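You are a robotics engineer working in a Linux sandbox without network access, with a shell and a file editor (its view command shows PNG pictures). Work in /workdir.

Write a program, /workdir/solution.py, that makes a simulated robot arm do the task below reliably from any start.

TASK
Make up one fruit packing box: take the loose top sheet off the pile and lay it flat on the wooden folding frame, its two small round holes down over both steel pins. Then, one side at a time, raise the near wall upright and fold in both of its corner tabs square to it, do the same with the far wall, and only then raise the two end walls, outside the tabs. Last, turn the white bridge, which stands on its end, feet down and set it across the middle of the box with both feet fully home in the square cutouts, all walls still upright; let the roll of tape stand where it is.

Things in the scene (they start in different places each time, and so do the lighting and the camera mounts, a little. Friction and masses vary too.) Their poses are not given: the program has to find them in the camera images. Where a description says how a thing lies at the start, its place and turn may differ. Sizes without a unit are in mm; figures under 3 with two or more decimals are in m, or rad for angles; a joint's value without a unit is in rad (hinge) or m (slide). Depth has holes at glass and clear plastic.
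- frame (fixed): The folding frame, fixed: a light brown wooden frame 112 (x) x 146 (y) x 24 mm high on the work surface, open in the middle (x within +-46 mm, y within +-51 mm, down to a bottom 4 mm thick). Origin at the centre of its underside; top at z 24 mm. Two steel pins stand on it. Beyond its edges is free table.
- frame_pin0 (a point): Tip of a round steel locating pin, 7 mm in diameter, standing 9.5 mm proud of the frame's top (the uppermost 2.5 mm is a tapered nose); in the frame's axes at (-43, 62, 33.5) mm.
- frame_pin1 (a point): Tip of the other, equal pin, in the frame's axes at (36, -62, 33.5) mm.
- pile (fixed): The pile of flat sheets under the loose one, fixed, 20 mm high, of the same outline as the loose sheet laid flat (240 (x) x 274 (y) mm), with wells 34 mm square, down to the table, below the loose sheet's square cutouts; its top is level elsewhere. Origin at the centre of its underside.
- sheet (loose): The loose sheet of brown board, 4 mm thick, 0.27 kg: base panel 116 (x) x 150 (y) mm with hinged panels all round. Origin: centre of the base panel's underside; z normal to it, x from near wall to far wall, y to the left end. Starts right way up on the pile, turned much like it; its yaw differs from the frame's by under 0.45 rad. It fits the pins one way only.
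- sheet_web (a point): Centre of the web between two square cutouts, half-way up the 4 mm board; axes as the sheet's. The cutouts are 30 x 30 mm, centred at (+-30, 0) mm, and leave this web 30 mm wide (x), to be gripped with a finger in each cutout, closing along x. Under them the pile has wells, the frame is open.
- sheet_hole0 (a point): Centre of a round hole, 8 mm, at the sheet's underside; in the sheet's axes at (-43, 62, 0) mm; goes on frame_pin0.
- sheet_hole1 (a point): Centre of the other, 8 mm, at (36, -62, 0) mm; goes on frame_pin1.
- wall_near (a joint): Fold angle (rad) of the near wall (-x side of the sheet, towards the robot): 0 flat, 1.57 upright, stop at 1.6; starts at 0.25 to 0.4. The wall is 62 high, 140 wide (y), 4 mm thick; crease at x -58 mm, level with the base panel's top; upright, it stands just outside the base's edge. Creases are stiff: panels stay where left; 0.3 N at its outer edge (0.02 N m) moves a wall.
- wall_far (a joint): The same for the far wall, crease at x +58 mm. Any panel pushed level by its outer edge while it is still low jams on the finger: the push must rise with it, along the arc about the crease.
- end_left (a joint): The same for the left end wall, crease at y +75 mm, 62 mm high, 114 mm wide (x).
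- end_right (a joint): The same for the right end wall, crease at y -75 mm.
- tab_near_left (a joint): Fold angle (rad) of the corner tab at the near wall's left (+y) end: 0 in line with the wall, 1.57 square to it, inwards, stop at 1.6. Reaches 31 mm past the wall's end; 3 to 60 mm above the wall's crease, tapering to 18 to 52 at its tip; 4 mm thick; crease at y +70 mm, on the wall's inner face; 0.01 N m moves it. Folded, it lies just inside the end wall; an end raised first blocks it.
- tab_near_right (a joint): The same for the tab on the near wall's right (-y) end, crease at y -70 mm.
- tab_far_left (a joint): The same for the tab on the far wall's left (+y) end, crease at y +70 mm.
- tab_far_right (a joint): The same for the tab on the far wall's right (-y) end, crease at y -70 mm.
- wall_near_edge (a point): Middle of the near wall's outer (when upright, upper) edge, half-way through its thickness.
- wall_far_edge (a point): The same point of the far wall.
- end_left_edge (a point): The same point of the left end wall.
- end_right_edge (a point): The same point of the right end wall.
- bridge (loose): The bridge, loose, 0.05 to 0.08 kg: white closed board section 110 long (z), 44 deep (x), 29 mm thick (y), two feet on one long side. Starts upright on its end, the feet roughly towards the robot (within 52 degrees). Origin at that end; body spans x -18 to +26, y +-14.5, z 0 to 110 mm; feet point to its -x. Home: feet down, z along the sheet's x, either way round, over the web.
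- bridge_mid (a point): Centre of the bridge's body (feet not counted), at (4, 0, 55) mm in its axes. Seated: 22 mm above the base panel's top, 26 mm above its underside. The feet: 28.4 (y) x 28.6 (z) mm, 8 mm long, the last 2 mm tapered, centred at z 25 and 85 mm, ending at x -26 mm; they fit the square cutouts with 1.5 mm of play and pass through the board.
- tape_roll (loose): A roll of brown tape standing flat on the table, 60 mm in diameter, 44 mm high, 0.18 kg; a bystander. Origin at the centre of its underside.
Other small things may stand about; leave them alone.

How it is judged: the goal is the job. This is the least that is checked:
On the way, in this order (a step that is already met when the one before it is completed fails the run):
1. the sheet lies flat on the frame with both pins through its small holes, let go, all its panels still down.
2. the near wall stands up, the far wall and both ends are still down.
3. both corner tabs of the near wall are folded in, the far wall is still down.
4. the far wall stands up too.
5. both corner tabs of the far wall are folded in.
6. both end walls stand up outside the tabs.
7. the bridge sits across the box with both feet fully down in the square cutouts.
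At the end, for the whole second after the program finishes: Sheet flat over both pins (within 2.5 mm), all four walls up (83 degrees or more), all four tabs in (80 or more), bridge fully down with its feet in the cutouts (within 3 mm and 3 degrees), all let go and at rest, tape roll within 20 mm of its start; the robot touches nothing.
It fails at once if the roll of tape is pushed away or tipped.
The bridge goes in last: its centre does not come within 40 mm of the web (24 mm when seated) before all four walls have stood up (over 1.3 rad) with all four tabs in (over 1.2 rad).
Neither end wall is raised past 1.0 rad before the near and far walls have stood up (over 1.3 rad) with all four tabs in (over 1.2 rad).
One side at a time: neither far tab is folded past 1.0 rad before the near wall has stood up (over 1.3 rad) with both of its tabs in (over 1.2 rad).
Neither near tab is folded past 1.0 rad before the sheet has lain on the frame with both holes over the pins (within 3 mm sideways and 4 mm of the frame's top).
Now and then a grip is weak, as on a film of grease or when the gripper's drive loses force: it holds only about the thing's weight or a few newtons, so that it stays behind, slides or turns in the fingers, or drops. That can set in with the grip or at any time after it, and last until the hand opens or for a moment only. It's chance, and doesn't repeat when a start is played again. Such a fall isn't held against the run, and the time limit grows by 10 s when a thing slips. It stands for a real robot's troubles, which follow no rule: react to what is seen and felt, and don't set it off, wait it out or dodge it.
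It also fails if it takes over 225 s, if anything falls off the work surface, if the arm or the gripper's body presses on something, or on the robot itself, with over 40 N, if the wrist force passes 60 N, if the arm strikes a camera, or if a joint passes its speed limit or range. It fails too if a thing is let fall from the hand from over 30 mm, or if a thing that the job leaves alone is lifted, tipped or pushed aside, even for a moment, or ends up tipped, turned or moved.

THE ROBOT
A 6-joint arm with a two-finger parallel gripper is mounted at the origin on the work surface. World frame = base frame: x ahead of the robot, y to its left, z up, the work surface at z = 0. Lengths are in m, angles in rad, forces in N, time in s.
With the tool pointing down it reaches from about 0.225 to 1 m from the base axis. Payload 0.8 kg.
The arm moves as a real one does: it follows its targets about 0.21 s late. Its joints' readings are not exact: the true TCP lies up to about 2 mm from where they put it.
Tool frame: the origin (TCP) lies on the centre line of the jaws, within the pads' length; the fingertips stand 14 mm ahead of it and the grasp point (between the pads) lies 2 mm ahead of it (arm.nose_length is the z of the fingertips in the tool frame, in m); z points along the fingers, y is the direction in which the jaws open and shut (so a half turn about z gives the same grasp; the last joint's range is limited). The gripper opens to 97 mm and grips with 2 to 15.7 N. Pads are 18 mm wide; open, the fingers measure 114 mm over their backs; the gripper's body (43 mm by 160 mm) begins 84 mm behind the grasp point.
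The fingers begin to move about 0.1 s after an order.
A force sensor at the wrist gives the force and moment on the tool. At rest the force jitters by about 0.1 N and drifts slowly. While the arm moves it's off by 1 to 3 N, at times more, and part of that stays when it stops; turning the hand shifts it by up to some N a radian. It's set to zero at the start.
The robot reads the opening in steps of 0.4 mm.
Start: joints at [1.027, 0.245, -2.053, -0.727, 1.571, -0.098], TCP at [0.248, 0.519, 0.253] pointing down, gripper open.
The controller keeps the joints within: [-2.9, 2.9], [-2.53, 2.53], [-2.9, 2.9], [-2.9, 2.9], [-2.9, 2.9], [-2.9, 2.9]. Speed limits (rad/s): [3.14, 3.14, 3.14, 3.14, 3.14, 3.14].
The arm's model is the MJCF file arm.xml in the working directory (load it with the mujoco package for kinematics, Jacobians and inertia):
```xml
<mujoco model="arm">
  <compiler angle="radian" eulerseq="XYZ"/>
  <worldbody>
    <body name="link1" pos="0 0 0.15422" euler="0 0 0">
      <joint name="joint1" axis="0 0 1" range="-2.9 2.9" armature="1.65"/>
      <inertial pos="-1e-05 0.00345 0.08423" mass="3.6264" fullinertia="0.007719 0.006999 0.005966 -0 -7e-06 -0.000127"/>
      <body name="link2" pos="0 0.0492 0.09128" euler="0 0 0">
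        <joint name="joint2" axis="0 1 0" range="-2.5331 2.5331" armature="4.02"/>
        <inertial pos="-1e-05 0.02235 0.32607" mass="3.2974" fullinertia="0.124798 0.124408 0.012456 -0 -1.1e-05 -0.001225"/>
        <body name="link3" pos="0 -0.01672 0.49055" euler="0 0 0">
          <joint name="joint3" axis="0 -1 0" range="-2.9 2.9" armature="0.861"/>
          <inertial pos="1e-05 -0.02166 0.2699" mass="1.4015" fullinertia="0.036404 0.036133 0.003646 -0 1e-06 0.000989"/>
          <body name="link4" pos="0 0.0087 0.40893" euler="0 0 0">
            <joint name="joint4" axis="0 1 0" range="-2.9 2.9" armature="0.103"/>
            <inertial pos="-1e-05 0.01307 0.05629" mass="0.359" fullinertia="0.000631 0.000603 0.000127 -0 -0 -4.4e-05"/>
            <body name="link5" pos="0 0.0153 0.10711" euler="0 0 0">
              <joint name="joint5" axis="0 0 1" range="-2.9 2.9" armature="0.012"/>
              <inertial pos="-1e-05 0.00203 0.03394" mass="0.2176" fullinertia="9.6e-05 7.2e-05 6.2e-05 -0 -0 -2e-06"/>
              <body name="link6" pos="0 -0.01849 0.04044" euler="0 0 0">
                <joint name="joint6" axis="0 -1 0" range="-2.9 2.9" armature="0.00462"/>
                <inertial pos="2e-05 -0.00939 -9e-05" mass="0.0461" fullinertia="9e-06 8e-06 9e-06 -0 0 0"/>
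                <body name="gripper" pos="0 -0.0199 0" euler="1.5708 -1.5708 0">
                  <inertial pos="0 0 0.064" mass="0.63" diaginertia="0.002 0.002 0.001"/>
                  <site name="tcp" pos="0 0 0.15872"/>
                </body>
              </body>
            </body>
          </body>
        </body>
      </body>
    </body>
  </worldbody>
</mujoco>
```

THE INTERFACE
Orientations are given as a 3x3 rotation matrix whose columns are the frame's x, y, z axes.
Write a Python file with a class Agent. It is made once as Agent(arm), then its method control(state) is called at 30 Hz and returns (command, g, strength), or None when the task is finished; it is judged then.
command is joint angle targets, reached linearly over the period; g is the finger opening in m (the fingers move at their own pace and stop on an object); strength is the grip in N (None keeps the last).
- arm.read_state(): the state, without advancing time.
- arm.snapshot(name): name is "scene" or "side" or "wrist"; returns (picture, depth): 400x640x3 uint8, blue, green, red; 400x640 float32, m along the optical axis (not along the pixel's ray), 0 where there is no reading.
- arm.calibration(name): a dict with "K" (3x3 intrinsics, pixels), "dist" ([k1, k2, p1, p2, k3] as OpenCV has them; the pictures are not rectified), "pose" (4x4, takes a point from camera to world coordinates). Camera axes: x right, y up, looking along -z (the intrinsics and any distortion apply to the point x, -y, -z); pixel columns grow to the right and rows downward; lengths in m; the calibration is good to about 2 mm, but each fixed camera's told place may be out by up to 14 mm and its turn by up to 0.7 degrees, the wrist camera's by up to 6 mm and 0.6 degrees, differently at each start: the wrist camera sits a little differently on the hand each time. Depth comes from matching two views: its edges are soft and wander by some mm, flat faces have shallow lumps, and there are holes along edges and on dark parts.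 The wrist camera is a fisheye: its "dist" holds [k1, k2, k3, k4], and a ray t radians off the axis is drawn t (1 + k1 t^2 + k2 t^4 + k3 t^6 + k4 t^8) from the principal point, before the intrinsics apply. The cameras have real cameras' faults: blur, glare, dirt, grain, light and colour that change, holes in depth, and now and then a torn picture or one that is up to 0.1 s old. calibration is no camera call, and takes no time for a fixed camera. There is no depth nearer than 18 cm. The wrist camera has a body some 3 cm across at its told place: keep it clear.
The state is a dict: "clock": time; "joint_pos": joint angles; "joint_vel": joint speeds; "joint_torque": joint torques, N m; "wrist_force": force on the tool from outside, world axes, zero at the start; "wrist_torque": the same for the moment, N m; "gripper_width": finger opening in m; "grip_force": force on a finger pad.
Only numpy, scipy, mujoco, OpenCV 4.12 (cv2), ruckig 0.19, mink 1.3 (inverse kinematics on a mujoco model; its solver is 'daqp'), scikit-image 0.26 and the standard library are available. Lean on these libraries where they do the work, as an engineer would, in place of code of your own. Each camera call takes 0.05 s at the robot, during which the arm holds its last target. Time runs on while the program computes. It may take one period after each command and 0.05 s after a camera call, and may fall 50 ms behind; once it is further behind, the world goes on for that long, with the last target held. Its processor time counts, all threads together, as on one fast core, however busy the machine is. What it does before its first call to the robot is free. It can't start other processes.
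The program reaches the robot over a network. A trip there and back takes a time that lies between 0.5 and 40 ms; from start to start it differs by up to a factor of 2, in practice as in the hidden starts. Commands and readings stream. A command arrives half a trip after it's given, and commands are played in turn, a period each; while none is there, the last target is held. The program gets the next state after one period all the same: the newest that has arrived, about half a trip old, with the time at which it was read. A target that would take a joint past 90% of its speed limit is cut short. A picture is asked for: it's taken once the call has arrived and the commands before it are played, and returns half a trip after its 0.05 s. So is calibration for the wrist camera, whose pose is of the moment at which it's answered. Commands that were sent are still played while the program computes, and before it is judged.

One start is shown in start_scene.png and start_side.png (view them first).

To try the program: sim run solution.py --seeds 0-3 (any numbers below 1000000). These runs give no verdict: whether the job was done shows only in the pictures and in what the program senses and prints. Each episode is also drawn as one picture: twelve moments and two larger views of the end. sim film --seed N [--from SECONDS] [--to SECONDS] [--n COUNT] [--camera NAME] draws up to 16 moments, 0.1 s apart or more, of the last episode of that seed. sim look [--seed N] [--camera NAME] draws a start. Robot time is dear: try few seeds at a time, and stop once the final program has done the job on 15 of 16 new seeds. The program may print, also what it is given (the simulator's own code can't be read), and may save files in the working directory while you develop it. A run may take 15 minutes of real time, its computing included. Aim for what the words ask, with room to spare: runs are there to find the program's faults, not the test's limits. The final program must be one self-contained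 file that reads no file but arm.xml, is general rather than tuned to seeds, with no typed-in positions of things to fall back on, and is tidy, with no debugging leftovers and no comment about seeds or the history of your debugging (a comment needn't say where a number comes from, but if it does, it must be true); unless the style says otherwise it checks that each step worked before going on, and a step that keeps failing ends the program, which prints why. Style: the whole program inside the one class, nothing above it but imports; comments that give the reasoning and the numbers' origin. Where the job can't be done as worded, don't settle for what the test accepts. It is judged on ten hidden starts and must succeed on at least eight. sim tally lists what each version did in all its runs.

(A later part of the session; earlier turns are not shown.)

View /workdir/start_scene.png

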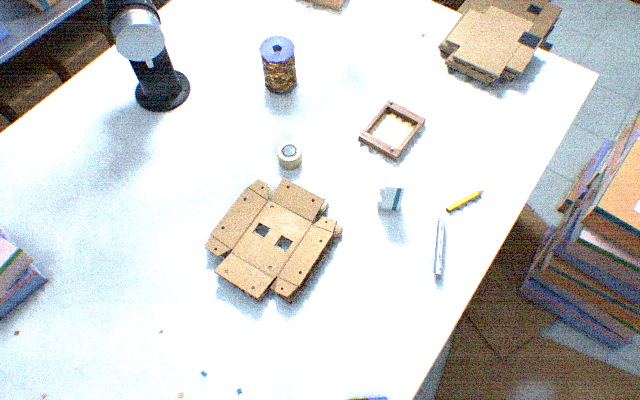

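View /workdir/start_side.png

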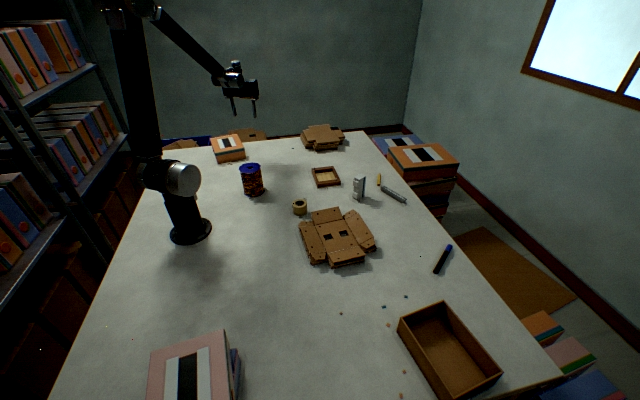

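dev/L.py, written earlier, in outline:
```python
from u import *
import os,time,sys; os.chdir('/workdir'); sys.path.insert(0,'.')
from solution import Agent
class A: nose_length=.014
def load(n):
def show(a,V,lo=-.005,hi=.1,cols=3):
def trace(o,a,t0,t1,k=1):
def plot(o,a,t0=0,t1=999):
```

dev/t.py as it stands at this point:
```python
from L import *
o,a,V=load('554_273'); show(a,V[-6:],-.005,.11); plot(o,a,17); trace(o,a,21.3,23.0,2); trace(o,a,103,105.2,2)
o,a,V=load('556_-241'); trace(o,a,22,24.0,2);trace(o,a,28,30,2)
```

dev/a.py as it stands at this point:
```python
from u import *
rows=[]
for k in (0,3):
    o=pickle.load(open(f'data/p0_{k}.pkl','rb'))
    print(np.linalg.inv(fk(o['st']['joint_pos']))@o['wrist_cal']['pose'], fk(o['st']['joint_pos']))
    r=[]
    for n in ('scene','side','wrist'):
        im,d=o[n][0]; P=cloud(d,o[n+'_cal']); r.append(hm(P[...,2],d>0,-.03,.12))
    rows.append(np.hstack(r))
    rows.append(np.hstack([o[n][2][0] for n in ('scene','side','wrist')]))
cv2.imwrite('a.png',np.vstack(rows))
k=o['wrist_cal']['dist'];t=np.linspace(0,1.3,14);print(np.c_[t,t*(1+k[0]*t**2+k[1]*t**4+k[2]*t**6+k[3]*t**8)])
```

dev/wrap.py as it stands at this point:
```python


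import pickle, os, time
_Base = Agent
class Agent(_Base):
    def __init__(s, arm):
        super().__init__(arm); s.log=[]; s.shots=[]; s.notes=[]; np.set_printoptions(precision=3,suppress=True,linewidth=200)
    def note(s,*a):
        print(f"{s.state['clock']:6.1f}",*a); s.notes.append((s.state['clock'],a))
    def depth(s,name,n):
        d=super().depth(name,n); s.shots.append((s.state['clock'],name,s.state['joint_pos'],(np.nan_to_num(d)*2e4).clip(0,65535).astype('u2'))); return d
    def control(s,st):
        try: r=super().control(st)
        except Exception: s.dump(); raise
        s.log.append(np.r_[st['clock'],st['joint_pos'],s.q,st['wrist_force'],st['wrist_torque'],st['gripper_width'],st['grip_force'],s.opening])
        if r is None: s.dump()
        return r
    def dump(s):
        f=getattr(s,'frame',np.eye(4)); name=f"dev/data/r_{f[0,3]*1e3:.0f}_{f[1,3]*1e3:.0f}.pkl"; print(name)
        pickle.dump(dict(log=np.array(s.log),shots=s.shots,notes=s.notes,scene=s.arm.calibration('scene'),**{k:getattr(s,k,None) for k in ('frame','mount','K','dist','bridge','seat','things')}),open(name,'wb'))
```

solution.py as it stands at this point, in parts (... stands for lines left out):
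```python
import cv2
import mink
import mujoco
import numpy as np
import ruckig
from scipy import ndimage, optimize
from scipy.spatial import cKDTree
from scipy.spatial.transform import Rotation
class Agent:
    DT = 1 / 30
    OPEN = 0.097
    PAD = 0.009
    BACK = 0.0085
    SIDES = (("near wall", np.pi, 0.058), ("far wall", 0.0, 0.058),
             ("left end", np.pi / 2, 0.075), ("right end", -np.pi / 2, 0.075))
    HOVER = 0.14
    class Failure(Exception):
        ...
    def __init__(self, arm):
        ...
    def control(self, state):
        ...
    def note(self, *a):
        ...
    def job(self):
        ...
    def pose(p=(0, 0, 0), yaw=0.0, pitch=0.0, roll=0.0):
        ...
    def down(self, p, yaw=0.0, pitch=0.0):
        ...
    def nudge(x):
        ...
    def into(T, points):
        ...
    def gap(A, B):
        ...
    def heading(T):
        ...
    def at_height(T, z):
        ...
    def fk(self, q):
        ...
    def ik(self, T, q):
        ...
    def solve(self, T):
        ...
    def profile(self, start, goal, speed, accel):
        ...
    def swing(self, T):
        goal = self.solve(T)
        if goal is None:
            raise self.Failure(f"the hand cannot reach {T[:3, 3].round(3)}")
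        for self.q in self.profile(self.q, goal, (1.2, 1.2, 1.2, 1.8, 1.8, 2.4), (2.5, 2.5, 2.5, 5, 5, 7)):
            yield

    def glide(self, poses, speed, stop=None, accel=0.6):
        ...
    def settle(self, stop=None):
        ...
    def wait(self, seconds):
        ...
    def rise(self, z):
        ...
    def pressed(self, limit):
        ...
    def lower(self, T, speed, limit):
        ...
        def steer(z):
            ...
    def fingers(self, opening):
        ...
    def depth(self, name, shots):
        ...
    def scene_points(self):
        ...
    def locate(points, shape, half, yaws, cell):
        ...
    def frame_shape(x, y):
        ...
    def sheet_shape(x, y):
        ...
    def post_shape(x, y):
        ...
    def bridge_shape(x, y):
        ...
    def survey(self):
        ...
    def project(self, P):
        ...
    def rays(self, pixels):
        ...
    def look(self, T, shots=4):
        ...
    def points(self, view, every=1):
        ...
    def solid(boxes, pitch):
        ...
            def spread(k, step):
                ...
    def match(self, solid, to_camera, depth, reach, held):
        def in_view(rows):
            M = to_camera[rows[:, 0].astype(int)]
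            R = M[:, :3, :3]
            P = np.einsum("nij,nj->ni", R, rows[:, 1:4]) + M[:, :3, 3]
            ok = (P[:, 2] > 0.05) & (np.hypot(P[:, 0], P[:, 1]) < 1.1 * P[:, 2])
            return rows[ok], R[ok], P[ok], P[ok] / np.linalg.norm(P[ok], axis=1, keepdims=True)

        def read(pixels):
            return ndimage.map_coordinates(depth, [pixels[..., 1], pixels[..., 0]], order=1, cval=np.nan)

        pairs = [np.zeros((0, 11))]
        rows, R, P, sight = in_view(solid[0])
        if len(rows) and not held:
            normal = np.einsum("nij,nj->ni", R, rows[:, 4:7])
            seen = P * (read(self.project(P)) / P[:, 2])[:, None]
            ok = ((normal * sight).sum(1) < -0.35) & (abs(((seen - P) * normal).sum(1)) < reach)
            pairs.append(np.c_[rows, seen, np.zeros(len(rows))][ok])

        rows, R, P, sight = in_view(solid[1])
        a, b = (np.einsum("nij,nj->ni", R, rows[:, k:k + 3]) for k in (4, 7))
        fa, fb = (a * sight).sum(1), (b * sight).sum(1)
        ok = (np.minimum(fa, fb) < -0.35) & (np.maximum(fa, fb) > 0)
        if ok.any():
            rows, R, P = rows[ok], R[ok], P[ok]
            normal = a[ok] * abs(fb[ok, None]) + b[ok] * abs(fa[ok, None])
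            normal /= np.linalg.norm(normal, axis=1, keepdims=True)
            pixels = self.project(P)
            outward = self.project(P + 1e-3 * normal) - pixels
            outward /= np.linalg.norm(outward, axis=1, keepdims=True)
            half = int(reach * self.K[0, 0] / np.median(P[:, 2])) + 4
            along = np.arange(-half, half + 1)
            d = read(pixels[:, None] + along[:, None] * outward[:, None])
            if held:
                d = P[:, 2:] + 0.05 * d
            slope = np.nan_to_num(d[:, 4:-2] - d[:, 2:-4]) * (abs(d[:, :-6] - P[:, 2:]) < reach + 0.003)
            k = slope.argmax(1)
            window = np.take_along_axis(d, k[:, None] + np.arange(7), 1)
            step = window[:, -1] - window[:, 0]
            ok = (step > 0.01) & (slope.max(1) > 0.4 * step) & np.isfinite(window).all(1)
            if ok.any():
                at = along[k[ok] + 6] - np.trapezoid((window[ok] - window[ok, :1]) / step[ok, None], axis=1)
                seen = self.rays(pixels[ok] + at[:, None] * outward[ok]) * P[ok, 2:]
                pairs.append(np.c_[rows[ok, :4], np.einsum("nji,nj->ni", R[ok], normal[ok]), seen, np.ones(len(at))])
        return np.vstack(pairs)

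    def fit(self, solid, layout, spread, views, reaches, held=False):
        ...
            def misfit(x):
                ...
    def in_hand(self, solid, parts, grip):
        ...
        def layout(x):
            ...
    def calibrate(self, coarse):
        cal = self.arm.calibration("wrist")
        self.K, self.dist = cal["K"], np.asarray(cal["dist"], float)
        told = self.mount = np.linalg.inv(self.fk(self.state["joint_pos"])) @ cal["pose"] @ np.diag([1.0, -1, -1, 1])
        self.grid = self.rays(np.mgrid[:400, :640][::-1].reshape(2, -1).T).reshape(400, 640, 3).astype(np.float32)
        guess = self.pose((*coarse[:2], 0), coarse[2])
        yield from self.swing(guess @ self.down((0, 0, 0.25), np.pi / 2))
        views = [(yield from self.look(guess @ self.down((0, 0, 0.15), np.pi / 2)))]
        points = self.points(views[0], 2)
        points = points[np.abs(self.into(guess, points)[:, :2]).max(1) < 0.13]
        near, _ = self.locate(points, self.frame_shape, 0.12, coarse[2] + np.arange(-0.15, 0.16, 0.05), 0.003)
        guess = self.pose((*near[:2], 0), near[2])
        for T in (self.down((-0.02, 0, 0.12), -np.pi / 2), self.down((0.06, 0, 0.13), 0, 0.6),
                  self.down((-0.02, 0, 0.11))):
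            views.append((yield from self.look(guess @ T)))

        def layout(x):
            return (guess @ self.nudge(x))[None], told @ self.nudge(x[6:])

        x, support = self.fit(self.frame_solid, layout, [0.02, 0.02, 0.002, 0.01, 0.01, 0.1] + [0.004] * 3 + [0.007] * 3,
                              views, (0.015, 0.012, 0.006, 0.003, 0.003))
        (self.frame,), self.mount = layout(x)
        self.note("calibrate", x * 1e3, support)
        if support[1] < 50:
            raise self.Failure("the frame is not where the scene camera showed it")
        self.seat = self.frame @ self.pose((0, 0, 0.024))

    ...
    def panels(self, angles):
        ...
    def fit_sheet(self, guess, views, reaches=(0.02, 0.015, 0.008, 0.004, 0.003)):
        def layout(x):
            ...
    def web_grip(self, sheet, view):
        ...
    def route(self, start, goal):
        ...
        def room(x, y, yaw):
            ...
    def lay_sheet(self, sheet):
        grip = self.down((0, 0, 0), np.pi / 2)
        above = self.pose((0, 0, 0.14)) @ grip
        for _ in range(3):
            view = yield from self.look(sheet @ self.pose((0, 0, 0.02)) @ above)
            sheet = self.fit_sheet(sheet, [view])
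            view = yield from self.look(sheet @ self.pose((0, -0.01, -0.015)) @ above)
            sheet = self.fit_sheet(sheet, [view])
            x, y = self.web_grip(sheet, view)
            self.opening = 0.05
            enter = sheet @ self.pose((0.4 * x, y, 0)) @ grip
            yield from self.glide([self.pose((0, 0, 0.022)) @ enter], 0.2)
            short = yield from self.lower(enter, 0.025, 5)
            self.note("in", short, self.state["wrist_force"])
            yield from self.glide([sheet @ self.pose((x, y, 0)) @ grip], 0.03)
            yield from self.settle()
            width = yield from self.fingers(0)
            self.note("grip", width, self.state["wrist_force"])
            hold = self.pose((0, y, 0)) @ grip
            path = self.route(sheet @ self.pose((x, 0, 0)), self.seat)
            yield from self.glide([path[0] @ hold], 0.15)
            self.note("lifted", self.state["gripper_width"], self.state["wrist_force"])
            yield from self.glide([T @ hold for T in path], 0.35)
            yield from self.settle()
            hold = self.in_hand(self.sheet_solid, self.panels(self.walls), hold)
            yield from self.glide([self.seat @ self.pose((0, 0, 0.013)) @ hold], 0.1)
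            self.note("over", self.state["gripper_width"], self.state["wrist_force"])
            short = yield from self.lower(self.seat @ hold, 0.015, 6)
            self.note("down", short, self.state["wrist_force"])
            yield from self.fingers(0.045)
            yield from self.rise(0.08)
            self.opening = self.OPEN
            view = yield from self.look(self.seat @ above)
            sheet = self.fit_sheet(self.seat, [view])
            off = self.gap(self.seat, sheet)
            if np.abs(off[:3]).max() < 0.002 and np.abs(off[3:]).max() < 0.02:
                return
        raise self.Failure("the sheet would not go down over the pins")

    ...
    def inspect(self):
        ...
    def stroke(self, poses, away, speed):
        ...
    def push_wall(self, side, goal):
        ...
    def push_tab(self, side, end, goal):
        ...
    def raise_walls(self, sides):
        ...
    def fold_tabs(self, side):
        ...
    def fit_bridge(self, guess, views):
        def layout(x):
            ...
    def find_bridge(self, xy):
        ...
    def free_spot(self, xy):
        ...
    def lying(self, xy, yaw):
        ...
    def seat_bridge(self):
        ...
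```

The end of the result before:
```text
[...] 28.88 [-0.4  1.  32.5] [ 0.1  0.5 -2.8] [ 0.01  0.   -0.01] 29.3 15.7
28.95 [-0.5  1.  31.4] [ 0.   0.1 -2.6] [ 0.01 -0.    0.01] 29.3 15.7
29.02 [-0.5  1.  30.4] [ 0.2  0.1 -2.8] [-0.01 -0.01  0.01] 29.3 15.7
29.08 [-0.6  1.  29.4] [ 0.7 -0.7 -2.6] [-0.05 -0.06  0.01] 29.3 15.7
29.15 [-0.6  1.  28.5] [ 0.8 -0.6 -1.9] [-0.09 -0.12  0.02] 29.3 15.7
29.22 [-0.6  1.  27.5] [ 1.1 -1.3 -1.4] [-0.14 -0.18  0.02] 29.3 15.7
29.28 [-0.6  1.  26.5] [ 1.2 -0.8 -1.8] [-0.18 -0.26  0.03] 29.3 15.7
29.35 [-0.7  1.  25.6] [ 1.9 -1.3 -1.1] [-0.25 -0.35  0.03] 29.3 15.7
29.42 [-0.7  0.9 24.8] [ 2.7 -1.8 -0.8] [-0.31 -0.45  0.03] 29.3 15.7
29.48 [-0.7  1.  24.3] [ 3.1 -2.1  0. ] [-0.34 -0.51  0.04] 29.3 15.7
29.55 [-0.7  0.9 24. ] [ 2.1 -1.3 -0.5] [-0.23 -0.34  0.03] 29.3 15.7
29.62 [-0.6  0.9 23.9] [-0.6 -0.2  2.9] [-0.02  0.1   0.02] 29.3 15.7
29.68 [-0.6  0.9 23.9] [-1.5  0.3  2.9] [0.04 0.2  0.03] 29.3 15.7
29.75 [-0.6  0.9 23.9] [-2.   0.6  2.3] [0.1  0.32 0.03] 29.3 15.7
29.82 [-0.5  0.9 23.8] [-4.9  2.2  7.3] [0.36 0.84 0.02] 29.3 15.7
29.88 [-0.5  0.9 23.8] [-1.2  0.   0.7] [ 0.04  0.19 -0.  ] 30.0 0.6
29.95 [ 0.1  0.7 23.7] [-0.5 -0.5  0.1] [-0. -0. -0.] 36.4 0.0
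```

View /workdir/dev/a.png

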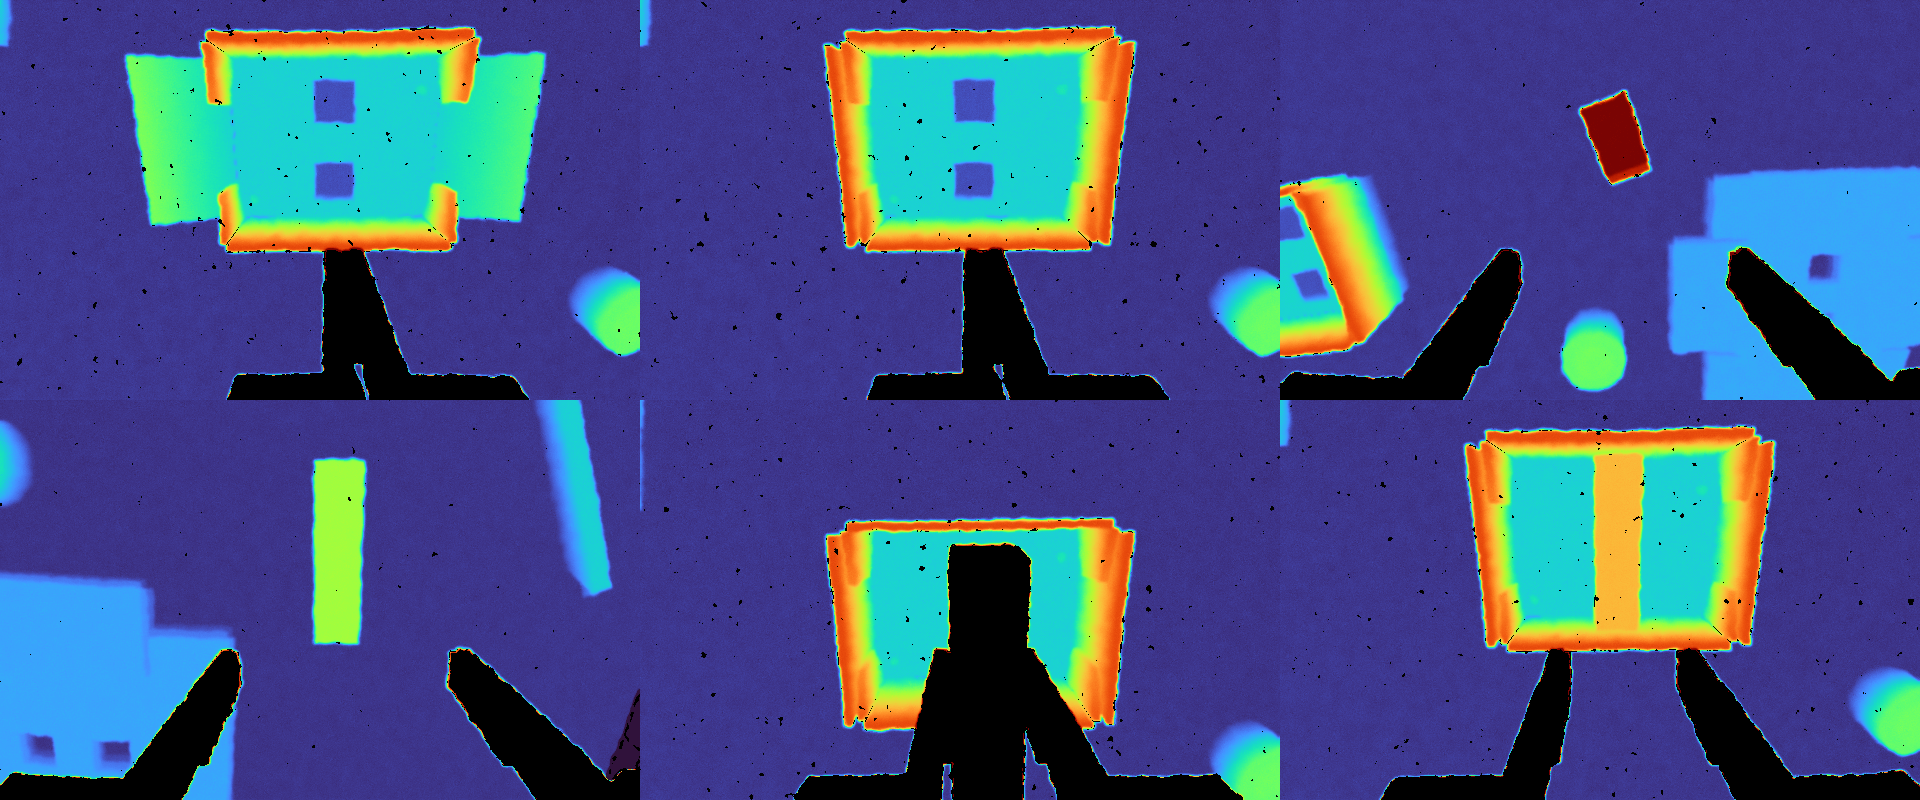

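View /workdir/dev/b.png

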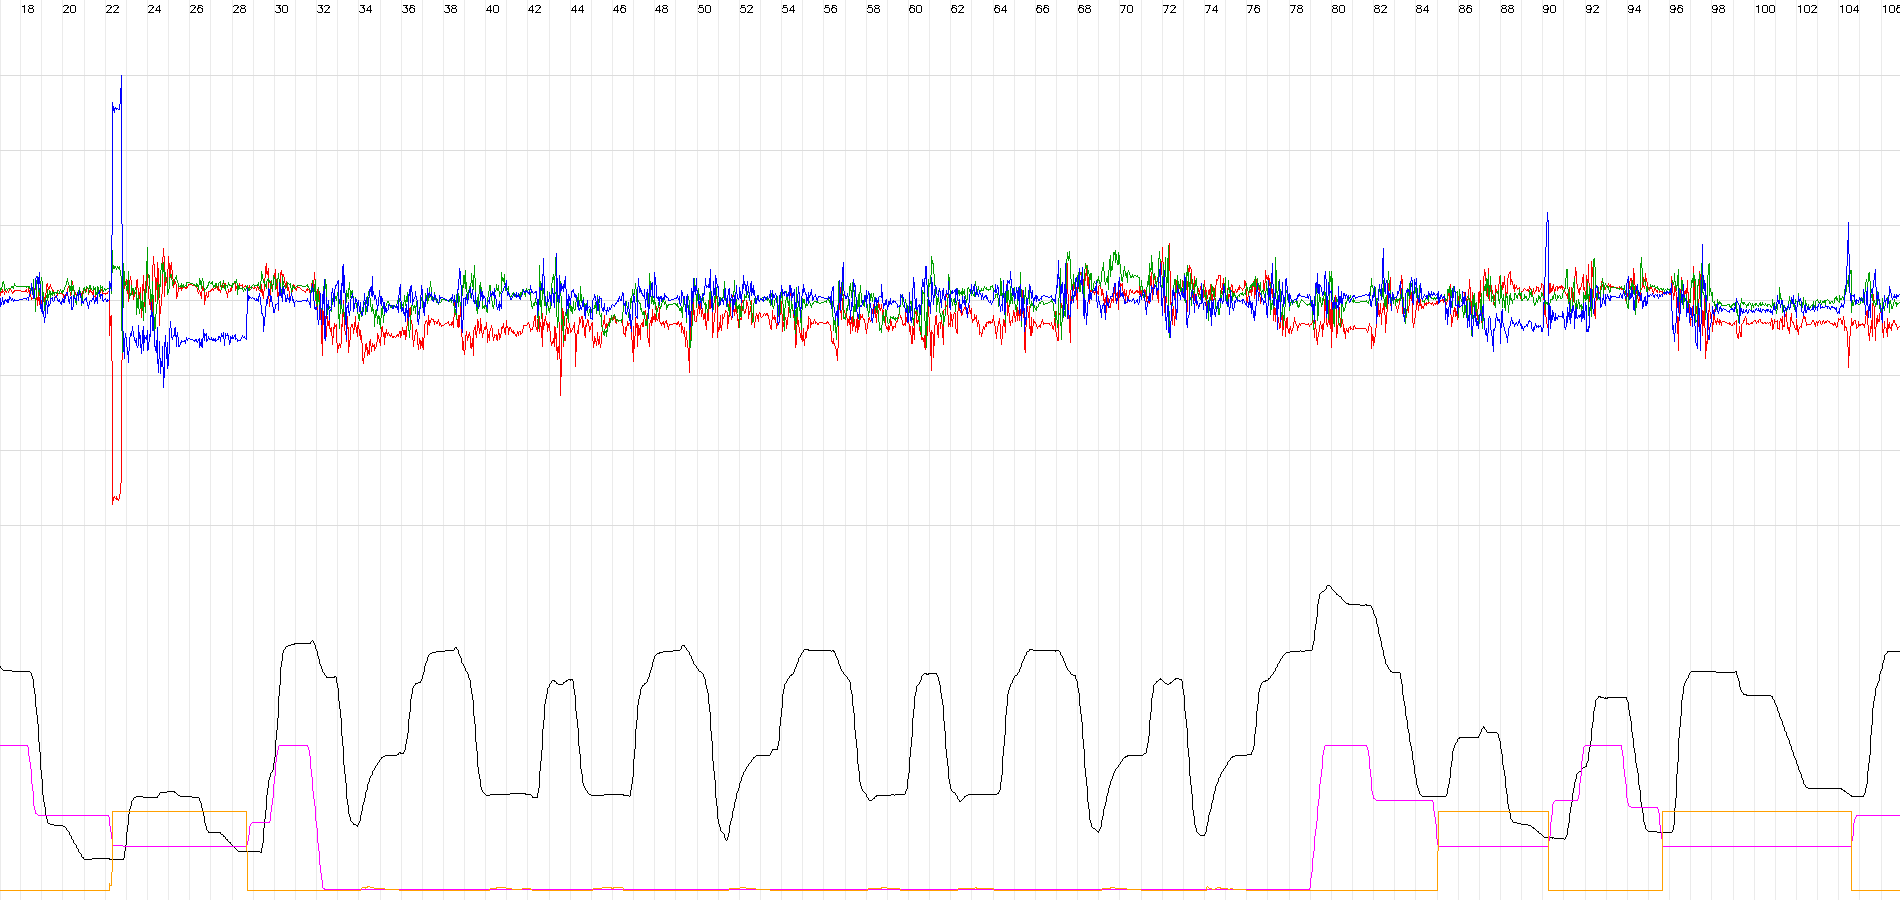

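```bash
cd /workdir/dev; cat > t.py <<'E'
from L import *
o,a,V=load('556_-241'); L=o['log'];Si=np.linalg.inv(a.frame)
for r in L[(L[:,0]>26.3)&(L[:,0]<29.8)][::2]: print(f'{r[0]:.2f}',((Si@a.fk(r[1:7]))[:3,3]*1e3).round(1),((Si@a.fk(r[7:13]))[:3,3]*1e3).round(1),((r[1:7]-r[7:13])*1e3).round(1))
o,a,V=load('554_273'); L=o['log'];Si=np.linalg.inv(a.frame)
for r in L[(L[:,0]>98.3)&(L[:,0]<104.6)][::3]: print(f'{r[0]:.2f}',((Si@a.fk(r[1:7]))[:3,3]*1e3).round(1),((Si@a.fk(r[7:13]))[:3,3]*1e3).round(1),((r[1:7]-r[7:13])*1e3).round(1),r[13:16].round(1))
E
python t.py
```

```text
26.32 [-0.5  1.7 61.8] [ 0.1  0.8 61.8] [ 1.  -0.9 -1.8 -0.6  0.2  0.6]
26.38 [-0.3  1.5 61.8] [ 0.1  0.8 61.8] [ 0.8 -0.6 -1.2 -0.3  0.2  0.3]
26.45 [-0.2  1.3 61.8] [ 0.1  0.8 61.8] [ 0.6 -0.4 -0.8 -0.2  0.2  0.2]
26.52 [-0.1  1.2 61.8] [ 0.1  0.8 61.7] [ 0.4 -0.3 -0.6 -0.   0.2  0.1]
26.78 [ 0.   0.9 61.8] [ 0.1  0.8 60.8] [-0.  -2.2  0.1  2.5  0.5 -0.1]
26.85 [ 0.1  0.9 61.7] [ 0.   0.7 57.4] [-0.3 -9.5  0.6 11.   1.5 -0.2]
26.92 [ 0.   0.9 61.5] [ 0.   0.7 51.8] [ -0.7 -21.6   1.3  25.2   3.2  -0.5]
26.98 [-0.3  1.  60.4] [-0.   0.6 45.5] [ -1.2 -33.7   1.9  40.7   5.1  -0.8]
27.05 [ 0.2  0.8 58.3] [-0.1  0.5 40.3] [ -1.6 -40.2   2.2  46.4   6.7  -1.1]
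27.12 [ 0.5  0.4 54.5] [-0.1  0.5 37.5] [ -1.9 -37.5   2.2  42.4   5.9  -1.2]
27.18 [ 0.6 -0.  49.6] [-0.1  0.5 36.9] [ -1.9 -27.7   2.2  31.8   4.5  -1.3]
27.25 [ 0.4 -0.3 44.6] [-0.1  0.5 36.9] [ -1.9 -16.8   2.2  20.8   3.   -1.3]
27.32 [ 0.3 -0.5 40.8] [-0.1  0.5 36.9] [-1.9 -8.5  2.2 12.5  1.9 -1.3]
27.38 [ 0.3 -0.7 38.7] [-0.1  0.5 36.9] [-1.9 -3.8  2.2  7.2  1.1 -1.3]
27.45 [ 0.5 -0.8 38. ] [-0.1  0.5 36.9] [-1.9 -1.7  2.3  4.   0.7 -1.3]
27.52 [ 0.7 -0.9 37.8] [-0.1  0.5 36.9] [-1.9 -0.9  2.2  2.1  0.4 -1.3]
27.58 [ 0.8 -1.  37.8] [-0.1  0.5 36.9] [-1.9 -0.7  2.3  1.2  0.3 -1.3]
27.65 [ 0.9 -1.1 37.9] [-0.1  0.5 36.9] [-1.9 -0.7  2.3  0.6  0.2 -1.3]
27.72 [ 0.9 -1.1 37.8] [-0.1  0.5 36.9] [-1.9 -0.5  2.3  0.3  0.1 -1.3]
27.78 [ 0.9 -1.1 37.8] [-0.1  0.5 36.9] [-1.9 -0.4  2.3  0.2  0.1 -0.7]
27.85 [ 0.9 -1.1 37.7] [-0.1  0.5 36.9] [-1.9 -0.4  2.3  0.1  0.1 -0.5]
27.92 [ 0.9 -1.1 37.7] [-0.1  0.5 36.9] [-1.9 -0.2  2.2  0.1  0.  -0.4]
27.98 [ 0.9 -1.1 37.6] [-0.1  0.5 36.9] [-1.9 -0.1  2.3  0.1  0.  -0.3]
28.05 [ 0.9 -1.1 37.6] [-0.1  0.5 36.9] [-2.  -0.1  2.4  0.1  0.  -0.3]
28.12 [ 0.8 -1.1 37.6] [-0.2  0.6 36.9] [-2.1  0.   2.4  0.2  0.  -0.4]
28.18 [ 0.3 -0.5 37.3] [-0.2  0.8 36.9] [-1.7  0.1  1.7  0.3  0.  -0.4]
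28.25 [ 0.  -0.1 37.1] [-0.3  0.8 36.9] [-1.2  0.1  1.1  0.4  0.  -0.5]
28.32 [-0.1  0.3 36.9] [-0.3  0.9 36.9] [-0.8  0.1  0.7  0.4  0.  -0.4]
28.38 [-0.2  0.6 36.9] [-0.2  0.9 36.4] [-0.4 -0.9  0.4  1.4  0.  -0.3]
28.45 [-0.2  0.7 36.8] [-0.2  0.8 35.5] [-0.2 -3.1  0.1  3.4  0.  -0.2]
28.52 [-0.1  0.8 36.9] [-0.2  0.8 34.5] [ 0.  -5.3 -0.1  4.8  0.  -0.1]
28.58 [-0.   0.8 36.8] [-0.2  0.8 33.5] [ 0.2 -7.1 -0.3  6.   0.   0. ]
28.65 [-0.1  0.9 36. ] [-0.2  0.7 32.5] [ 0.2 -7.7 -0.4  6.9  0.   0.1]
28.72 [-0.2  0.9 35. ] [-0.2  0.7 31.5] [ 0.3 -8.  -0.6  7.3  0.   0.2]
28.78 [-0.3  0.9 34. ] [-0.2  0.6 30.5] [ 0.4 -8.1 -0.8  7.5 -0.   0.3]
28.85 [-0.4  0.9 33. ] [-0.1  0.6 29.5] [ 0.4 -8.2 -1.   7.6  0.   0.3]
28.92 [-0.5  1.  31.9] [-0.1  0.5 28.5] [ 0.5 -8.2 -1.3  7.6  0.   0.4]
28.98 [-0.5  1.  30.9] [-0.   0.4 27.5] [ 0.6 -8.3 -1.6  7.5  0.   0.4]
29.05 [-0.6  1.  29.9] [ 0.   0.4 26.5] [ 0.6 -8.4 -1.9  7.3  0.   0.5]
29.12 [-0.6  1.  29. ] [ 0.1  0.3 25.5] [ 0.7 -8.5 -2.2  7.  -0.   0.6]
29.18 [-0.6  1.  28. ] [ 0.1  0.3 24.5] [ 0.8 -8.6 -2.5  6.7 -0.1  0.6]
29.25 [-0.6  1.  27. ] [ 0.2  0.2 23.9] [ 0.8 -7.7 -2.7  5.5 -0.1  0.7]
29.32 [-0.7  1.  26. ] [ 0.3  0.1 23.9] [ 0.9 -5.7 -2.9  3.3 -0.3  0.7]
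29.38 [-0.7  1.  25.1] [ 0.3  0.1 23.9] [ 0.9 -3.7 -3.1  1.1 -0.3  0.8]
29.45 [-0.7  1.  24.5] [ 0.4  0.  23.9] [ 1.  -2.3 -3.3 -0.4 -0.3  0.8]
29.52 [-0.7  0.9 24.1] [ 0.5 -0.  23.9] [ 1.  -1.6 -3.4 -1.1 -0.3  0.9]
29.58 [-0.7  0.9 23.9] [ 0.6 -0.1 23.9] [ 1.  -1.2 -3.4 -1.2 -0.4  0.9]
29.65 [-0.7  1.  23.9] [ 0.6 -0.2 23.9] [ 1.1 -1.2 -3.5 -1.3 -0.3  1. ]
29.72 [-0.6  0.9 23.9] [ 0.7 -0.2 23.9] [ 1.2 -1.3 -3.6 -1.3 -0.4  1. ]
29.78 [-0.5  0.9 23.9] [ 0.7 -0.2 23.9] [ 1.2 -1.2 -3.4 -1.3 -0.3  1. ]
98.31 [  1.   -0.2 144.7] [  0.1   0.1 144.6] [-0.7  0.9  2.2  1.2 -0.5 -1.7] [-1.4 -0.3 -0.9]
98.41 [  0.7  -0.2 144.7] [  0.1   0.1 144.6] [-0.6  0.4  1.2  0.8 -0.4 -0.6] [-1.4 -0.2 -0.5]
98.51 [  0.4  -0.1 144.6] [  0.1   0.1 144.6] [-0.4  0.2  0.7  0.5 -0.2 -0.2] [-1.4 -0.4 -0.7]
98.85 [  0.1   0.1 144.6] [  0.1   0.1 143.6] [-0.  -1.9  0.6  2.3 -0.1  0. ] [-1.5 -0.4 -0.7]
98.95 [  0.1   0.1 144.6] [  0.1   0.  138.1] [  0.2 -12.1   3.1  14.3  -0.2  -0. ] [-1.7 -0.5 -0.6]
99.05 [  0.3   0.2 144.8] [  0.1  -0.1 131.5] [  0.4 -24.6   5.4  26.6  -0.3   0. ] [-1.7 -0.4 -0.5]
99.15 [  1.1   0.4 144.9] [  0.1  -0.1 129.1] [  0.5 -28.5   5.   24.1  -0.3  -0. ] [-1.3 -0.1  0.1]
99.25 [  1.1   0.4 140.2] [  0.1  -0.1 129. ] [  0.5 -19.7   3.   13.8  -0.2  -0. ] [-2.6 -1.5 -0.2]
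99.35 [  0.2   0.2 134.1] [  0.1  -0.1 129. ] [ 0.5 -9.3  0.8  6.5 -0.1 -0. ] [-2.5 -0.5 -0.6]
99.45 [ -0.    0.2 131. ] [  0.1  -0.1 129. ] [ 0.5 -3.8  0.1  2.7 -0.  -0. ] [-1.6 -0.1 -0.9]
99.55 [  0.1   0.2 130. ] [  0.1  -0.1 129. ] [ 0.5 -1.7  0.1  1.  -0.   0. ] [-1.4 -0.1 -0.8]
99.65 [  0.1   0.2 129.6] [  0.1  -0.1 129. ] [ 0.5 -0.9  0.   0.3  0.  -0. ] [-1.6 -0.5 -0.7]
99.75 [  0.1   0.2 129.4] [  0.1  -0.2 129. ] [ 0.6 -0.5  0.1  0.1  0.   0. ] [-1.6 -0.3 -0.7]
99.85 [  0.1   0.2 129.2] [  0.1  -0.2 129. ] [ 0.7 -0.3  0.1  0.1 -0.   0.1] [-1.5 -0.4 -0.8]
99.95 [  0.1   0.2 129.1] [  0.1  -0.3 129. ] [ 0.8 -0.1  0.2  0.   0.   0.2] [-1.4 -0.5 -0.7]
100.05 [  0.1   0.2 129.1] [  0.1  -0.3 129. ] [ 0.9 -0.   0.2  0.  -0.   0.3] [-1.4 -0.3 -0.7]
100.15 [  0.1   0.2 129.1] [  0.1  -0.4 129. ] [ 1.   0.   0.2  0.  -0.   0.4] [-1.4 -0.4 -0.7]
100.25 [  0.1   0.2 129.1] [  0.1  -0.5 129. ] [ 1.   0.   0.2  0.  -0.   0.5] [-1.3 -0.3 -0.8]
100.35 [  0.1   0.2 129.1] [  0.1  -0.5 129. ] [ 1.2  0.   0.3  0.  -0.   0.6] [-1.5 -0.4 -0.8]
100.45 [  0.1   0.2 129.1] [  0.2  -0.6 129. ] [1.2 0.1 0.3 0.  0.  0.7] [-1.6 -0.3 -0.6]
100.55 [  0.1   0.2 129.1] [  0.2  -0.6 129. ] [ 1.3  0.   0.3  0.1 -0.   0.8] [-1.5 -0.2 -0.8]
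100.65 [  0.1   0.2 129.1] [  0.2  -0.7 127.9] [ 1.4 -2.2  0.9  2.8 -0.   0.9] [-1.5 -0.3 -0.8]
100.75 [  0.1   0.2 129.1] [  0.2  -0.8 124.4] [ 1.5 -8.9  2.4 10.9 -0.   1. ] [-1.5 -0.4 -0.8]
100.85 [ -0.2   0.1 128.4] [  0.2  -0.8 120.4] [  1.6 -15.6   3.   18.2   0.    1.1] [-1.5 -0.3 -0.9]
100.95 [ -0.2   0.1 126. ] [  0.2  -0.9 116.4] [  1.7 -18.9   3.4  22.1   0.    1.2] [-1.3 -0.1 -0.3]
101.05 [ -0.2   0.1 122.5] [  0.3  -0.9 112.4] [  1.8 -20.2   3.5  23.8  -0.    1.3] [-1.4 -0.9 -0.5]
101.15 [ -0.2   0.1 118.7] [  0.3  -1.  108.4] [  1.9 -20.6   3.4  24.4  -0.    1.4] [-1.9 -0.2 -0.2]
101.25 [ -0.1  -0.  114.7] [  0.4  -1.  104.4] [  1.7 -20.9   3.3  24.6  -0.    0.9] [-1.3  0.1 -0.5]
101.35 [  0.1  -0.6 110.8] [  0.4  -1.  100.4] [  0.8 -21.1   3.2  24.6  -0.    0.5] [-2.  -0.9 -0.1]
101.45 [  0.3  -0.9 106.9] [ 0.4 -0.9 96.4] [  0.1 -21.3   3.1  24.6  -0.    0.1] [-1.3 -0.4 -0.9]
101.55 [  0.4  -1.  102.9] [ 0.3 -0.8 92.4] [ -0.4 -21.4   3.   24.5   0.   -0.2] [-1.  -0.7 -0.6]
101.65 [ 0.4 -1.  99. ] [ 0.2 -0.6 88.4] [ -0.7 -21.6   2.8  24.4   0.   -0.5] [-2.2  0.2 -0.6]
101.75 [ 0.4 -1.  95. ] [ 0.2 -0.5 84.4] [ -0.9 -21.6   2.6  24.3   0.   -0.7] [-0.9 -0.3  0.1]
101.85 [ 0.4 -1.  91. ] [ 0.1 -0.4 80.3] [ -1.1 -21.8   2.4  24.2   0.   -1. ] [-1.5 -0.4  0.3]
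101.95 [ 0.4 -1.  87. ] [ 0.1 -0.2 76.3] [ -1.4 -21.9   2.2  24.1   0.   -1.2] [-2.   0.  -0.5]
102.05 [ 0.4 -1.  83. ] [-0.  -0.1 72.3] [ -1.6 -22.    1.9  23.9  -0.   -1.5] [-2.  -0.1 -0.4]
102.15 [ 0.4 -1.  79. ] [-0.1  0.1 68.6] [ -1.9 -21.5   1.7  23.2   0.   -1.7] [-1.9 -0.2 -0.1]
102.25 [ 0.3 -1.  75. ] [-0.1  0.2 67.1] [ -2.2 -16.5   1.2  17.7   0.   -1.9] [-1.7 -0.6 -0.7]
102.35 [ 0.2 -1.1 71.2] [-0.2  0.4 67. ] [-2.4 -8.8  0.6  9.7 -0.  -2.2] [-1.  -0.1 -1. ]
102.45 [ 0.1 -1.1 68.5] [-0.2  0.5 67. ] [-2.7 -3.4  0.1  4.3 -0.  -1.6] [-1.2 -0.1 -0.8]
102.55 [ 0.2 -1.1 67.5] [-0.2  0.7 67. ] [-2.9 -1.2 -0.1  1.7 -0.  -1.3] [-1.7 -0.5 -0.4]
102.65 [ 0.3 -1.  67.3] [-0.2  0.8 67. ] [-3.1 -0.6 -0.1  0.5 -0.  -1.1] [-1.6 -0.5 -0.7]
102.75 [ 0.3 -1.  67.2] [-0.3  0.9 67. ] [-3.3 -0.4 -0.1  0.2 -0.  -0.8] [-1.4 -0.4 -0.6]
102.85 [ 0.1 -0.4 67.1] [-0.3  0.9 67. ] [-2.2 -0.3 -0.1  0.1  0.  -0.5] [-1.5 -0.5 -0.8]
102.95 [-0.1  0.2 67.1] [-0.3  0.9 67. ] [-1.2 -0.2 -0.1 -0.   0.  -0.3] [-1.4 -0.1 -0.5]
103.05 [-0.2  0.6 67. ] [ 0.1 -0.3 67. ] [ 1.5 -0.  -0.   0.1  0.   1.9] [-1.4 -0.2 -0.3]
103.15 [-0.3  0.8 67. ] [ 0.1 -0.5 67. ] [ 2.1 -0.   0.   0.1  0.   2.2] [-1.6 -0.  -0.6]
103.25 [-0.3  0.8 67. ] [ 0.2 -0.7 67. ] [ 2.5  0.   0.   0.  -0.   2.6] [-1.4 -0.1 -0.5]
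103.35 [-0.3  0.8 67. ] [ 0.2 -0.8 67. ] [ 2.8  0.   0.   0.1 -0.   2.9] [-1.4 -0.3 -0.5]
103.45 [-0.3  0.8 67. ] [ 0.3 -1.  67. ] [3.1 0.  0.  0.1 0.  3.2] [-1.4  0.  -0.4]
103.55 [-0.3  0.8 67. ] [ 0.3 -1.2 67. ] [ 3.4  0.   0.   0.  -0.   2.4] [-1.4 -0.1 -0.5]
103.65 [-0.3  0.8 67. ] [ 0.4 -1.4 67. ] [ 3.7 -0.   0.   0.1 -0.   1.8] [-1.6 -0.1 -0.4]
103.75 [-0.3  0.8 67. ] [ 0.5 -1.6 67. ] [ 4.  -0.  -0.   0.1 -0.   1.5] [-1.7 -0.3 -0.5]
103.85 [-0.2  0.6 67. ] [ 0.5 -1.8 67. ] [ 4.  -0.   0.   0.1  0.   1.2] [-1.6  0.2 -0.6]
103.95 [ 0.  -0.2 67. ] [ 0.5 -1.8 66.2] [ 2.7 -1.8  0.1  1.9 -0.   0.9] [-1.8  0.  -0.9]
104.05 [ 0.3 -1.  67. ] [ 0.5 -1.7 65. ] [ 1.3 -4.3  0.2  4.4  0.   0.3] [-1.3  0.3 -0.7]
104.15 [ 0.6 -1.4 66.8] [ 0.4 -1.6 63.8] [ 0.2 -6.   0.4  5.7 -0.  -0.2] [-1.6  0.  -0.2]
104.25 [ 0.6 -1.6 65.7] [ 0.3 -1.4 62.6] [-0.5 -6.3  0.6  6.6  0.  -0.6] [-1.5  0.4 -0.1]
104.35 [ 0.7 -1.3 64.7] [ 0.2 -1.2 61.4] [-0.8 -6.5  0.9  6.5  1.1 -0.9] [-1.9  0.5  1.4]
104.45 [ 0.9 -1.2 64. ] [ 0.7 -1.3 64.7] [ 0.   1.9  0.  -2.9  0.7  0. ] [-4.   0.9  5.2]
104.55 [ 0.7 -1.2 62.7] [ 0.7 -1.3 64.7] [-0.   4.2 -0.3 -4.8  0.9  0. ] [-1.9  1.8  0.1]
```

```bash
cd /workdir; cp solution.py dev/v1.py; cat > solution.py <<'E'
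import itertools

import cv2
import mink
import mujoco
import numpy as np
import ruckig
from scipy import ndimage, optimize
from scipy.spatial import cKDTree
from scipy.spatial.transform import Rotation


class Agent:
    """Makes up one fruit packing box.

    The job is one generator that yields once per control period. Every step is
    "look, act, look again", and is repeated from what is then seen if it did not work, so a
    slipped or dropped thing is only another place to start from.

    Only depth is used, as the colour pictures can be nearly black. The scene camera gives rough
    places. Exact ones come from fitting the things' given shapes to the wrist camera's depth.
    Poses are 4x4 matrices in the world as the joint readings put it, so the part of the readings'
    error that is common to looking and acting drops out. Lengths are in m, angles in rad.
    """

    DT = 1 / 30
    OPEN = 0.097
    STRENGTH = 15.7  # the most the gripper has; both things are stiff
    PAD, BACK = 0.009, 0.0085  # half sizes of the shut fingers: pads 18 mm wide, (114 - 97) / 2 thick
    HOVER = 0.14  # TCP height with the fingertips above the walls (90 mm) and the bridge (110 mm)
    CARRY = 0.095  # sheet's height in transit: the fingertips would clear it if it fell on the tape
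    NEAR, FAR, LEFT, RIGHT = range(4)
    NAMES = ("near wall", "far wall", "left end wall", "right end wall")
    BRIDGE_MID = np.array([0.004, 0, 0.055])
    BRIDGE_CORNERS = np.array(list(itertools.product((-0.026, 0.026), (-0.0145, 0.0145), (0, 0.11))))

    class Failure(Exception):
        """A step that cannot be done, or that has failed too often."""

    def __init__(self, arm):
        self.arm = arm
        cv2.setNumThreads(1)
        self.config = mink.Configuration(mujoco.MjModel.from_xml_path("arm.xml"))
        self.ik_task = mink.FrameTask("tcp", "site", position_cost=1.0, orientation_cost=0.3)
        self.opening = self.OPEN
        self.recent = []
        self.steps = None

        # Crease frames in the sheet's axes: x outward, y along the crease, z up.
        self.creases = [self.pose(yaw=yaw) @ self.pose((out, 0, 0.004)) for yaw, out in
                        ((np.pi, 0.058), (0, 0.058), (np.pi / 2, 0.075), (-np.pi / 2, 0.075))]
        self.walls = np.full(4, 0.32)  # fold angles as last seen; they start at 0.25 to 0.4
        self.tabs = {}  # the same for the tabs, by (wall, end of the wall)

        # The given shapes as boxes: (part, low corner, high corner) in mm.
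        self.frame_solid = self.solid(
            [(0, (-56, 51, 0), (56, 73, 24)), (0, (-56, -73, 0), (56, -51, 24)),
             (0, (-56, -51, 0), (-46, 51, 24)), (0, (46, -51, 0), (56, 51, 24)),
             (0, (-44, -49, 3), (44, 49, 4))], 0.008)
        self.sheet_solid = self.solid(
            [(0, (-58, 15, 0), (58, 75, 4)), (0, (-58, -75, 0), (58, -15, 4)),
             (0, (-58, -15, 0), (-45, 15, 4)), (0, (45, -15, 0), (58, 15, 4)),
             (0, (-15, -15, 0), (15, 15, 4))]
            + [(1 + wall, (0, -w, -4), (62, w, 0)) for wall, w in enumerate((70, 70, 57, 57))], 0.008)
        self.bridge_solid = self.solid(
            [(0, (-18, -14.5, 0), (26, 14.5, 110))]
            + [(0, (-26, -14.2, z - 14.3), (-18, 14.2, z + 14.3)) for z in (25, 85)], 0.004)
        # The bridge is the same when turned end for end about its x axis.
        self.end_for_end = self.pose((0, 0, 0.11), roll=np.pi)

    def control(self, state):
        self.state = state
        self.recent = [*self.recent[-3:], state]
        if self.steps is None:
            self.q = np.array(state["joint_pos"])
            self.steps = self.job()
        try:
            next(self.steps)
        except StopIteration:
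            print("The box is made up.")
            return None
        except self.Failure as why:
            print("Stopped:", why)
            return None
        return self.q, self.opening, self.STRENGTH

    def job(self):
        frame, sheet, bridge = self.survey()
        yield from self.calibrate(frame)
        # The frame is now known exactly, which shows how far out the scene camera is.
        self.scene_shift = np.r_[self.frame[:2, 3] - frame[:2], 0]
        self.things += self.scene_shift
        yield from self.find_bridge(bridge[:2] + self.scene_shift[:2])
        yield from self.lay_sheet(sheet[:2] + self.scene_shift[:2], sheet[2])
        for wall in (self.NEAR, self.FAR):
            yield from self.raise_walls([wall])
            yield from self.fold_tabs(wall)
        yield from self.raise_walls(range(4))
        yield from self.seat_bridge()
        yield from self.inspect()
        yield from self.raise_walls(range(4))  # does nothing unless the bridge has knocked one

    # ---------------------------------------------------------------- poses

    @staticmethod
    def pose(p=(0, 0, 0), yaw=0.0, pitch=0.0, roll=0.0):
        T = np.eye(4)
        T[:3, :3], T[:3, 3] = Rotation.from_euler("ZYX", (yaw, pitch, roll)).as_matrix(), p
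        return T

    def down(self, p=(0, 0, 0), yaw=0.0, lean=0.0):
        """Hand pointing down, its camera side towards yaw; lean tips the fingers away from that side."""
        return self.pose(p, yaw, lean, np.pi)

    @staticmethod
    def axes(p, y, z):
        """Pose at p with the given y and z axes."""
        T = np.eye(4)
        T[:3] = np.c_[np.cross(y, z), y, z, p]
        return T

    @staticmethod
    def nudge(x):
        """Pose from a shift x[:3] and a rotation vector x[3:6]."""
        T = np.eye(4)
        T[:3, :3], T[:3, 3] = cv2.Rodrigues(np.array(x[3:6], float))[0], x[:3]
        return T

    @staticmethod
    def gap(A, B):
        """The x for which A @ nudge(x) is B."""
        D = np.linalg.inv(A) @ B
        return np.r_[D[:3, 3], Rotation.from_matrix(D[:3, :3]).as_rotvec()]

    @staticmethod
    def into(T, points):
        return (points - T[:3, 3]) @ T[:3, :3]

    @staticmethod
    def out_of(T, points):
        return points @ T[:3, :3].T + T[:3, 3]

    @staticmethod
    def heading(T):
        return np.arctan2(T[1, 0], T[0, 0])

    @staticmethod
    def wrap(angle):
        return (angle + np.pi) % (2 * np.pi) - np.pi

    @staticmethod
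    def raised(T, height):
        T = T.copy()
        T[2, 3] += height
        return T

    def at_height(self, T, z):
        return self.raised(T, z - T[2, 3])

    # ---------------------------------------------------------------- moving

    def fk(self, q):
        self.config.update(q)
        return self.config.get_transform_frame_to_world("tcp", "site").as_matrix()

    def hand(self):
        return self.fk(self.state["joint_pos"])

    def ik(self, T, q):
        self.config.update(q)
        self.ik_task.set_target(mink.SE3.from_matrix(T))
        for _ in range(25):
            step = mink.solve_ik(self.config, [self.ik_task], 1.0, "daqp", damping=1e-6)
            size = np.abs(step).max()
            self.config.integrate_inplace(step * 0.3 / max(size, 0.3), 1.0)
            if size < 1e-3:
                break
        return self.config.q.copy()

    def solve(self, T):
        """Joints for T in the posture of the start (elbow up), or None if it is out of reach."""
        azimuth = np.arctan2(T[1, 3], T[0, 3])
        twist = np.clip(self.wrap(azimuth - self.heading(T)), -2.8, 2.8)
        q = self.ik(T, np.array([azimuth, 0.25, -2.05, -0.73, 1.57, twist]))
        reached = np.abs(self.gap(T, self.fk(q))).max() < 1e-3
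        return q if reached and np.abs(q).max() < 2.85 else None

    def profile(self, start, goal, speed, accel):
        """Jerk-limited straight move from rest to rest, sampled once per period."""
        ask = ruckig.InputParameter(len(start))
        ask.current_position, ask.target_position = list(start), list(goal)
        ask.max_velocity, ask.max_acceleration = list(speed), list(accel)
        ask.max_jerk = [10 * a for a in accel]
        ask.synchronization = ruckig.Synchronization.Phase
        plan = ruckig.Trajectory(len(start))
        ruckig.Ruckig(len(start)).calculate(ask, plan)
        return [np.array(plan.at_time(min(t, plan.duration))[0])
                for t in np.arange(self.DT, plan.duration + self.DT, self.DT)]

    def move_joints(self, goal):
        for q in self.profile(self.q, goal, (1.2, 1.2, 1.2, 1.8, 1.8, 2.4), (2.5, 2.5, 2.5, 5, 5, 7)):
            self.q = q
            yield

    def swing(self, T):
        """Quick move in joint space, for use above everything on the table."""
        goal = self.solve(T)
        if goal is None:
            raise self.Failure(f"the hand cannot reach {T[:3, 3].round(3)}")
        yield from self.move_joints(goal)

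    def glide(self, poses, speed, stop=None, accel=0.6):
        """Straight lines through the poses; False if stop() cut it short. A radian counts as 0.15 m."""
        poses = [self.fk(self.q), *poses]
        legs = [self.gap(a, b) for a, b in zip(poses, poses[1:])]
        ends = np.cumsum([0] + [max(np.linalg.norm(g[:3]), 0.15 * np.linalg.norm(g[3:]), 1e-6) for g in legs])
        for (s,) in self.profile([0.0], ends[-1:], [speed], [accel]):
            k = np.clip(np.searchsorted(ends, s) - 1, 0, len(legs) - 1)
            self.q = self.ik(poses[k] @ self.nudge(legs[k] * (s - ends[k]) / (ends[k + 1] - ends[k])), self.q)
            yield
            if stop and stop():
                return False
        return True

    def rise(self, z):
        T = self.fk(self.q)
        if T[2, 3] < z:
            yield from self.glide([self.at_height(T, z)], 0.3, accel=1.2)

    def settle(self, within=0.0006, stop=None):
        """Let the lagging arm catch up (0.8 s at most); False if stop() came first."""
        for _ in range(24):
            yield
            if stop and stop():
                return False
            if np.abs(self.state["joint_pos"] - self.q).max() < within:
                break
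        return True

    def push(self, poses, speed, limit):
        """Glide, but give way if the wrist force changes by more than limit; False if it did."""
        before = np.mean([state["wrist_force"] for state in self.recent], axis=0)

        def pressed():
            return np.linalg.norm(self.state["wrist_force"] - before) > limit

        if (yield from self.glide(poses, speed, pressed)) and (yield from self.settle(0.001, pressed)):
            return True
        # The targets run 0.2 s ahead of the arm, so go back to where it was just before the touch.
        self.q = np.array(self.recent[0]["joint_pos"])
        yield from self.settle(0.002)
        return False

    def line_up(self, goal, height):
        """Come to rest exactly above goal, ready to go straight down.

        A joint that reverses by only a few mrad sticks for a second or more, which leaves the hand
        up to 2 mm out. So each joint ends with a 10 mrad run in the sense it has on the way down.
        """
        above = self.ik(self.raised(goal, height), self.q)
        onward = self.ik(self.raised(goal, height - 0.01), above) - above
        sense = np.sign(np.where(np.abs(onward) > 1e-4, onward, above - self.q))
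        yield from self.move_joints(self.ik(self.raised(goal, height + 0.005), above) - 0.01 * sense)
        yield from self.settle(0.004)
        yield from self.move_joints(above)
        yield from self.settle()

    def fingers(self, opening):
        """Open or shut, and wait until the fingers stand still."""
        self.opening = opening
        widths = []
        while len(widths) < 9 or (np.ptp(widths[-4:]) > 0.0005 and len(widths) < 60):
            widths.append(self.state["gripper_width"])
            yield

    def lost(self):
        """True once the jaws have shut past the thinnest thing that is gripped (29 mm)."""
        return self.state["gripper_width"] < 0.025

    # ---------------------------------------------------------------- rough places, from height maps

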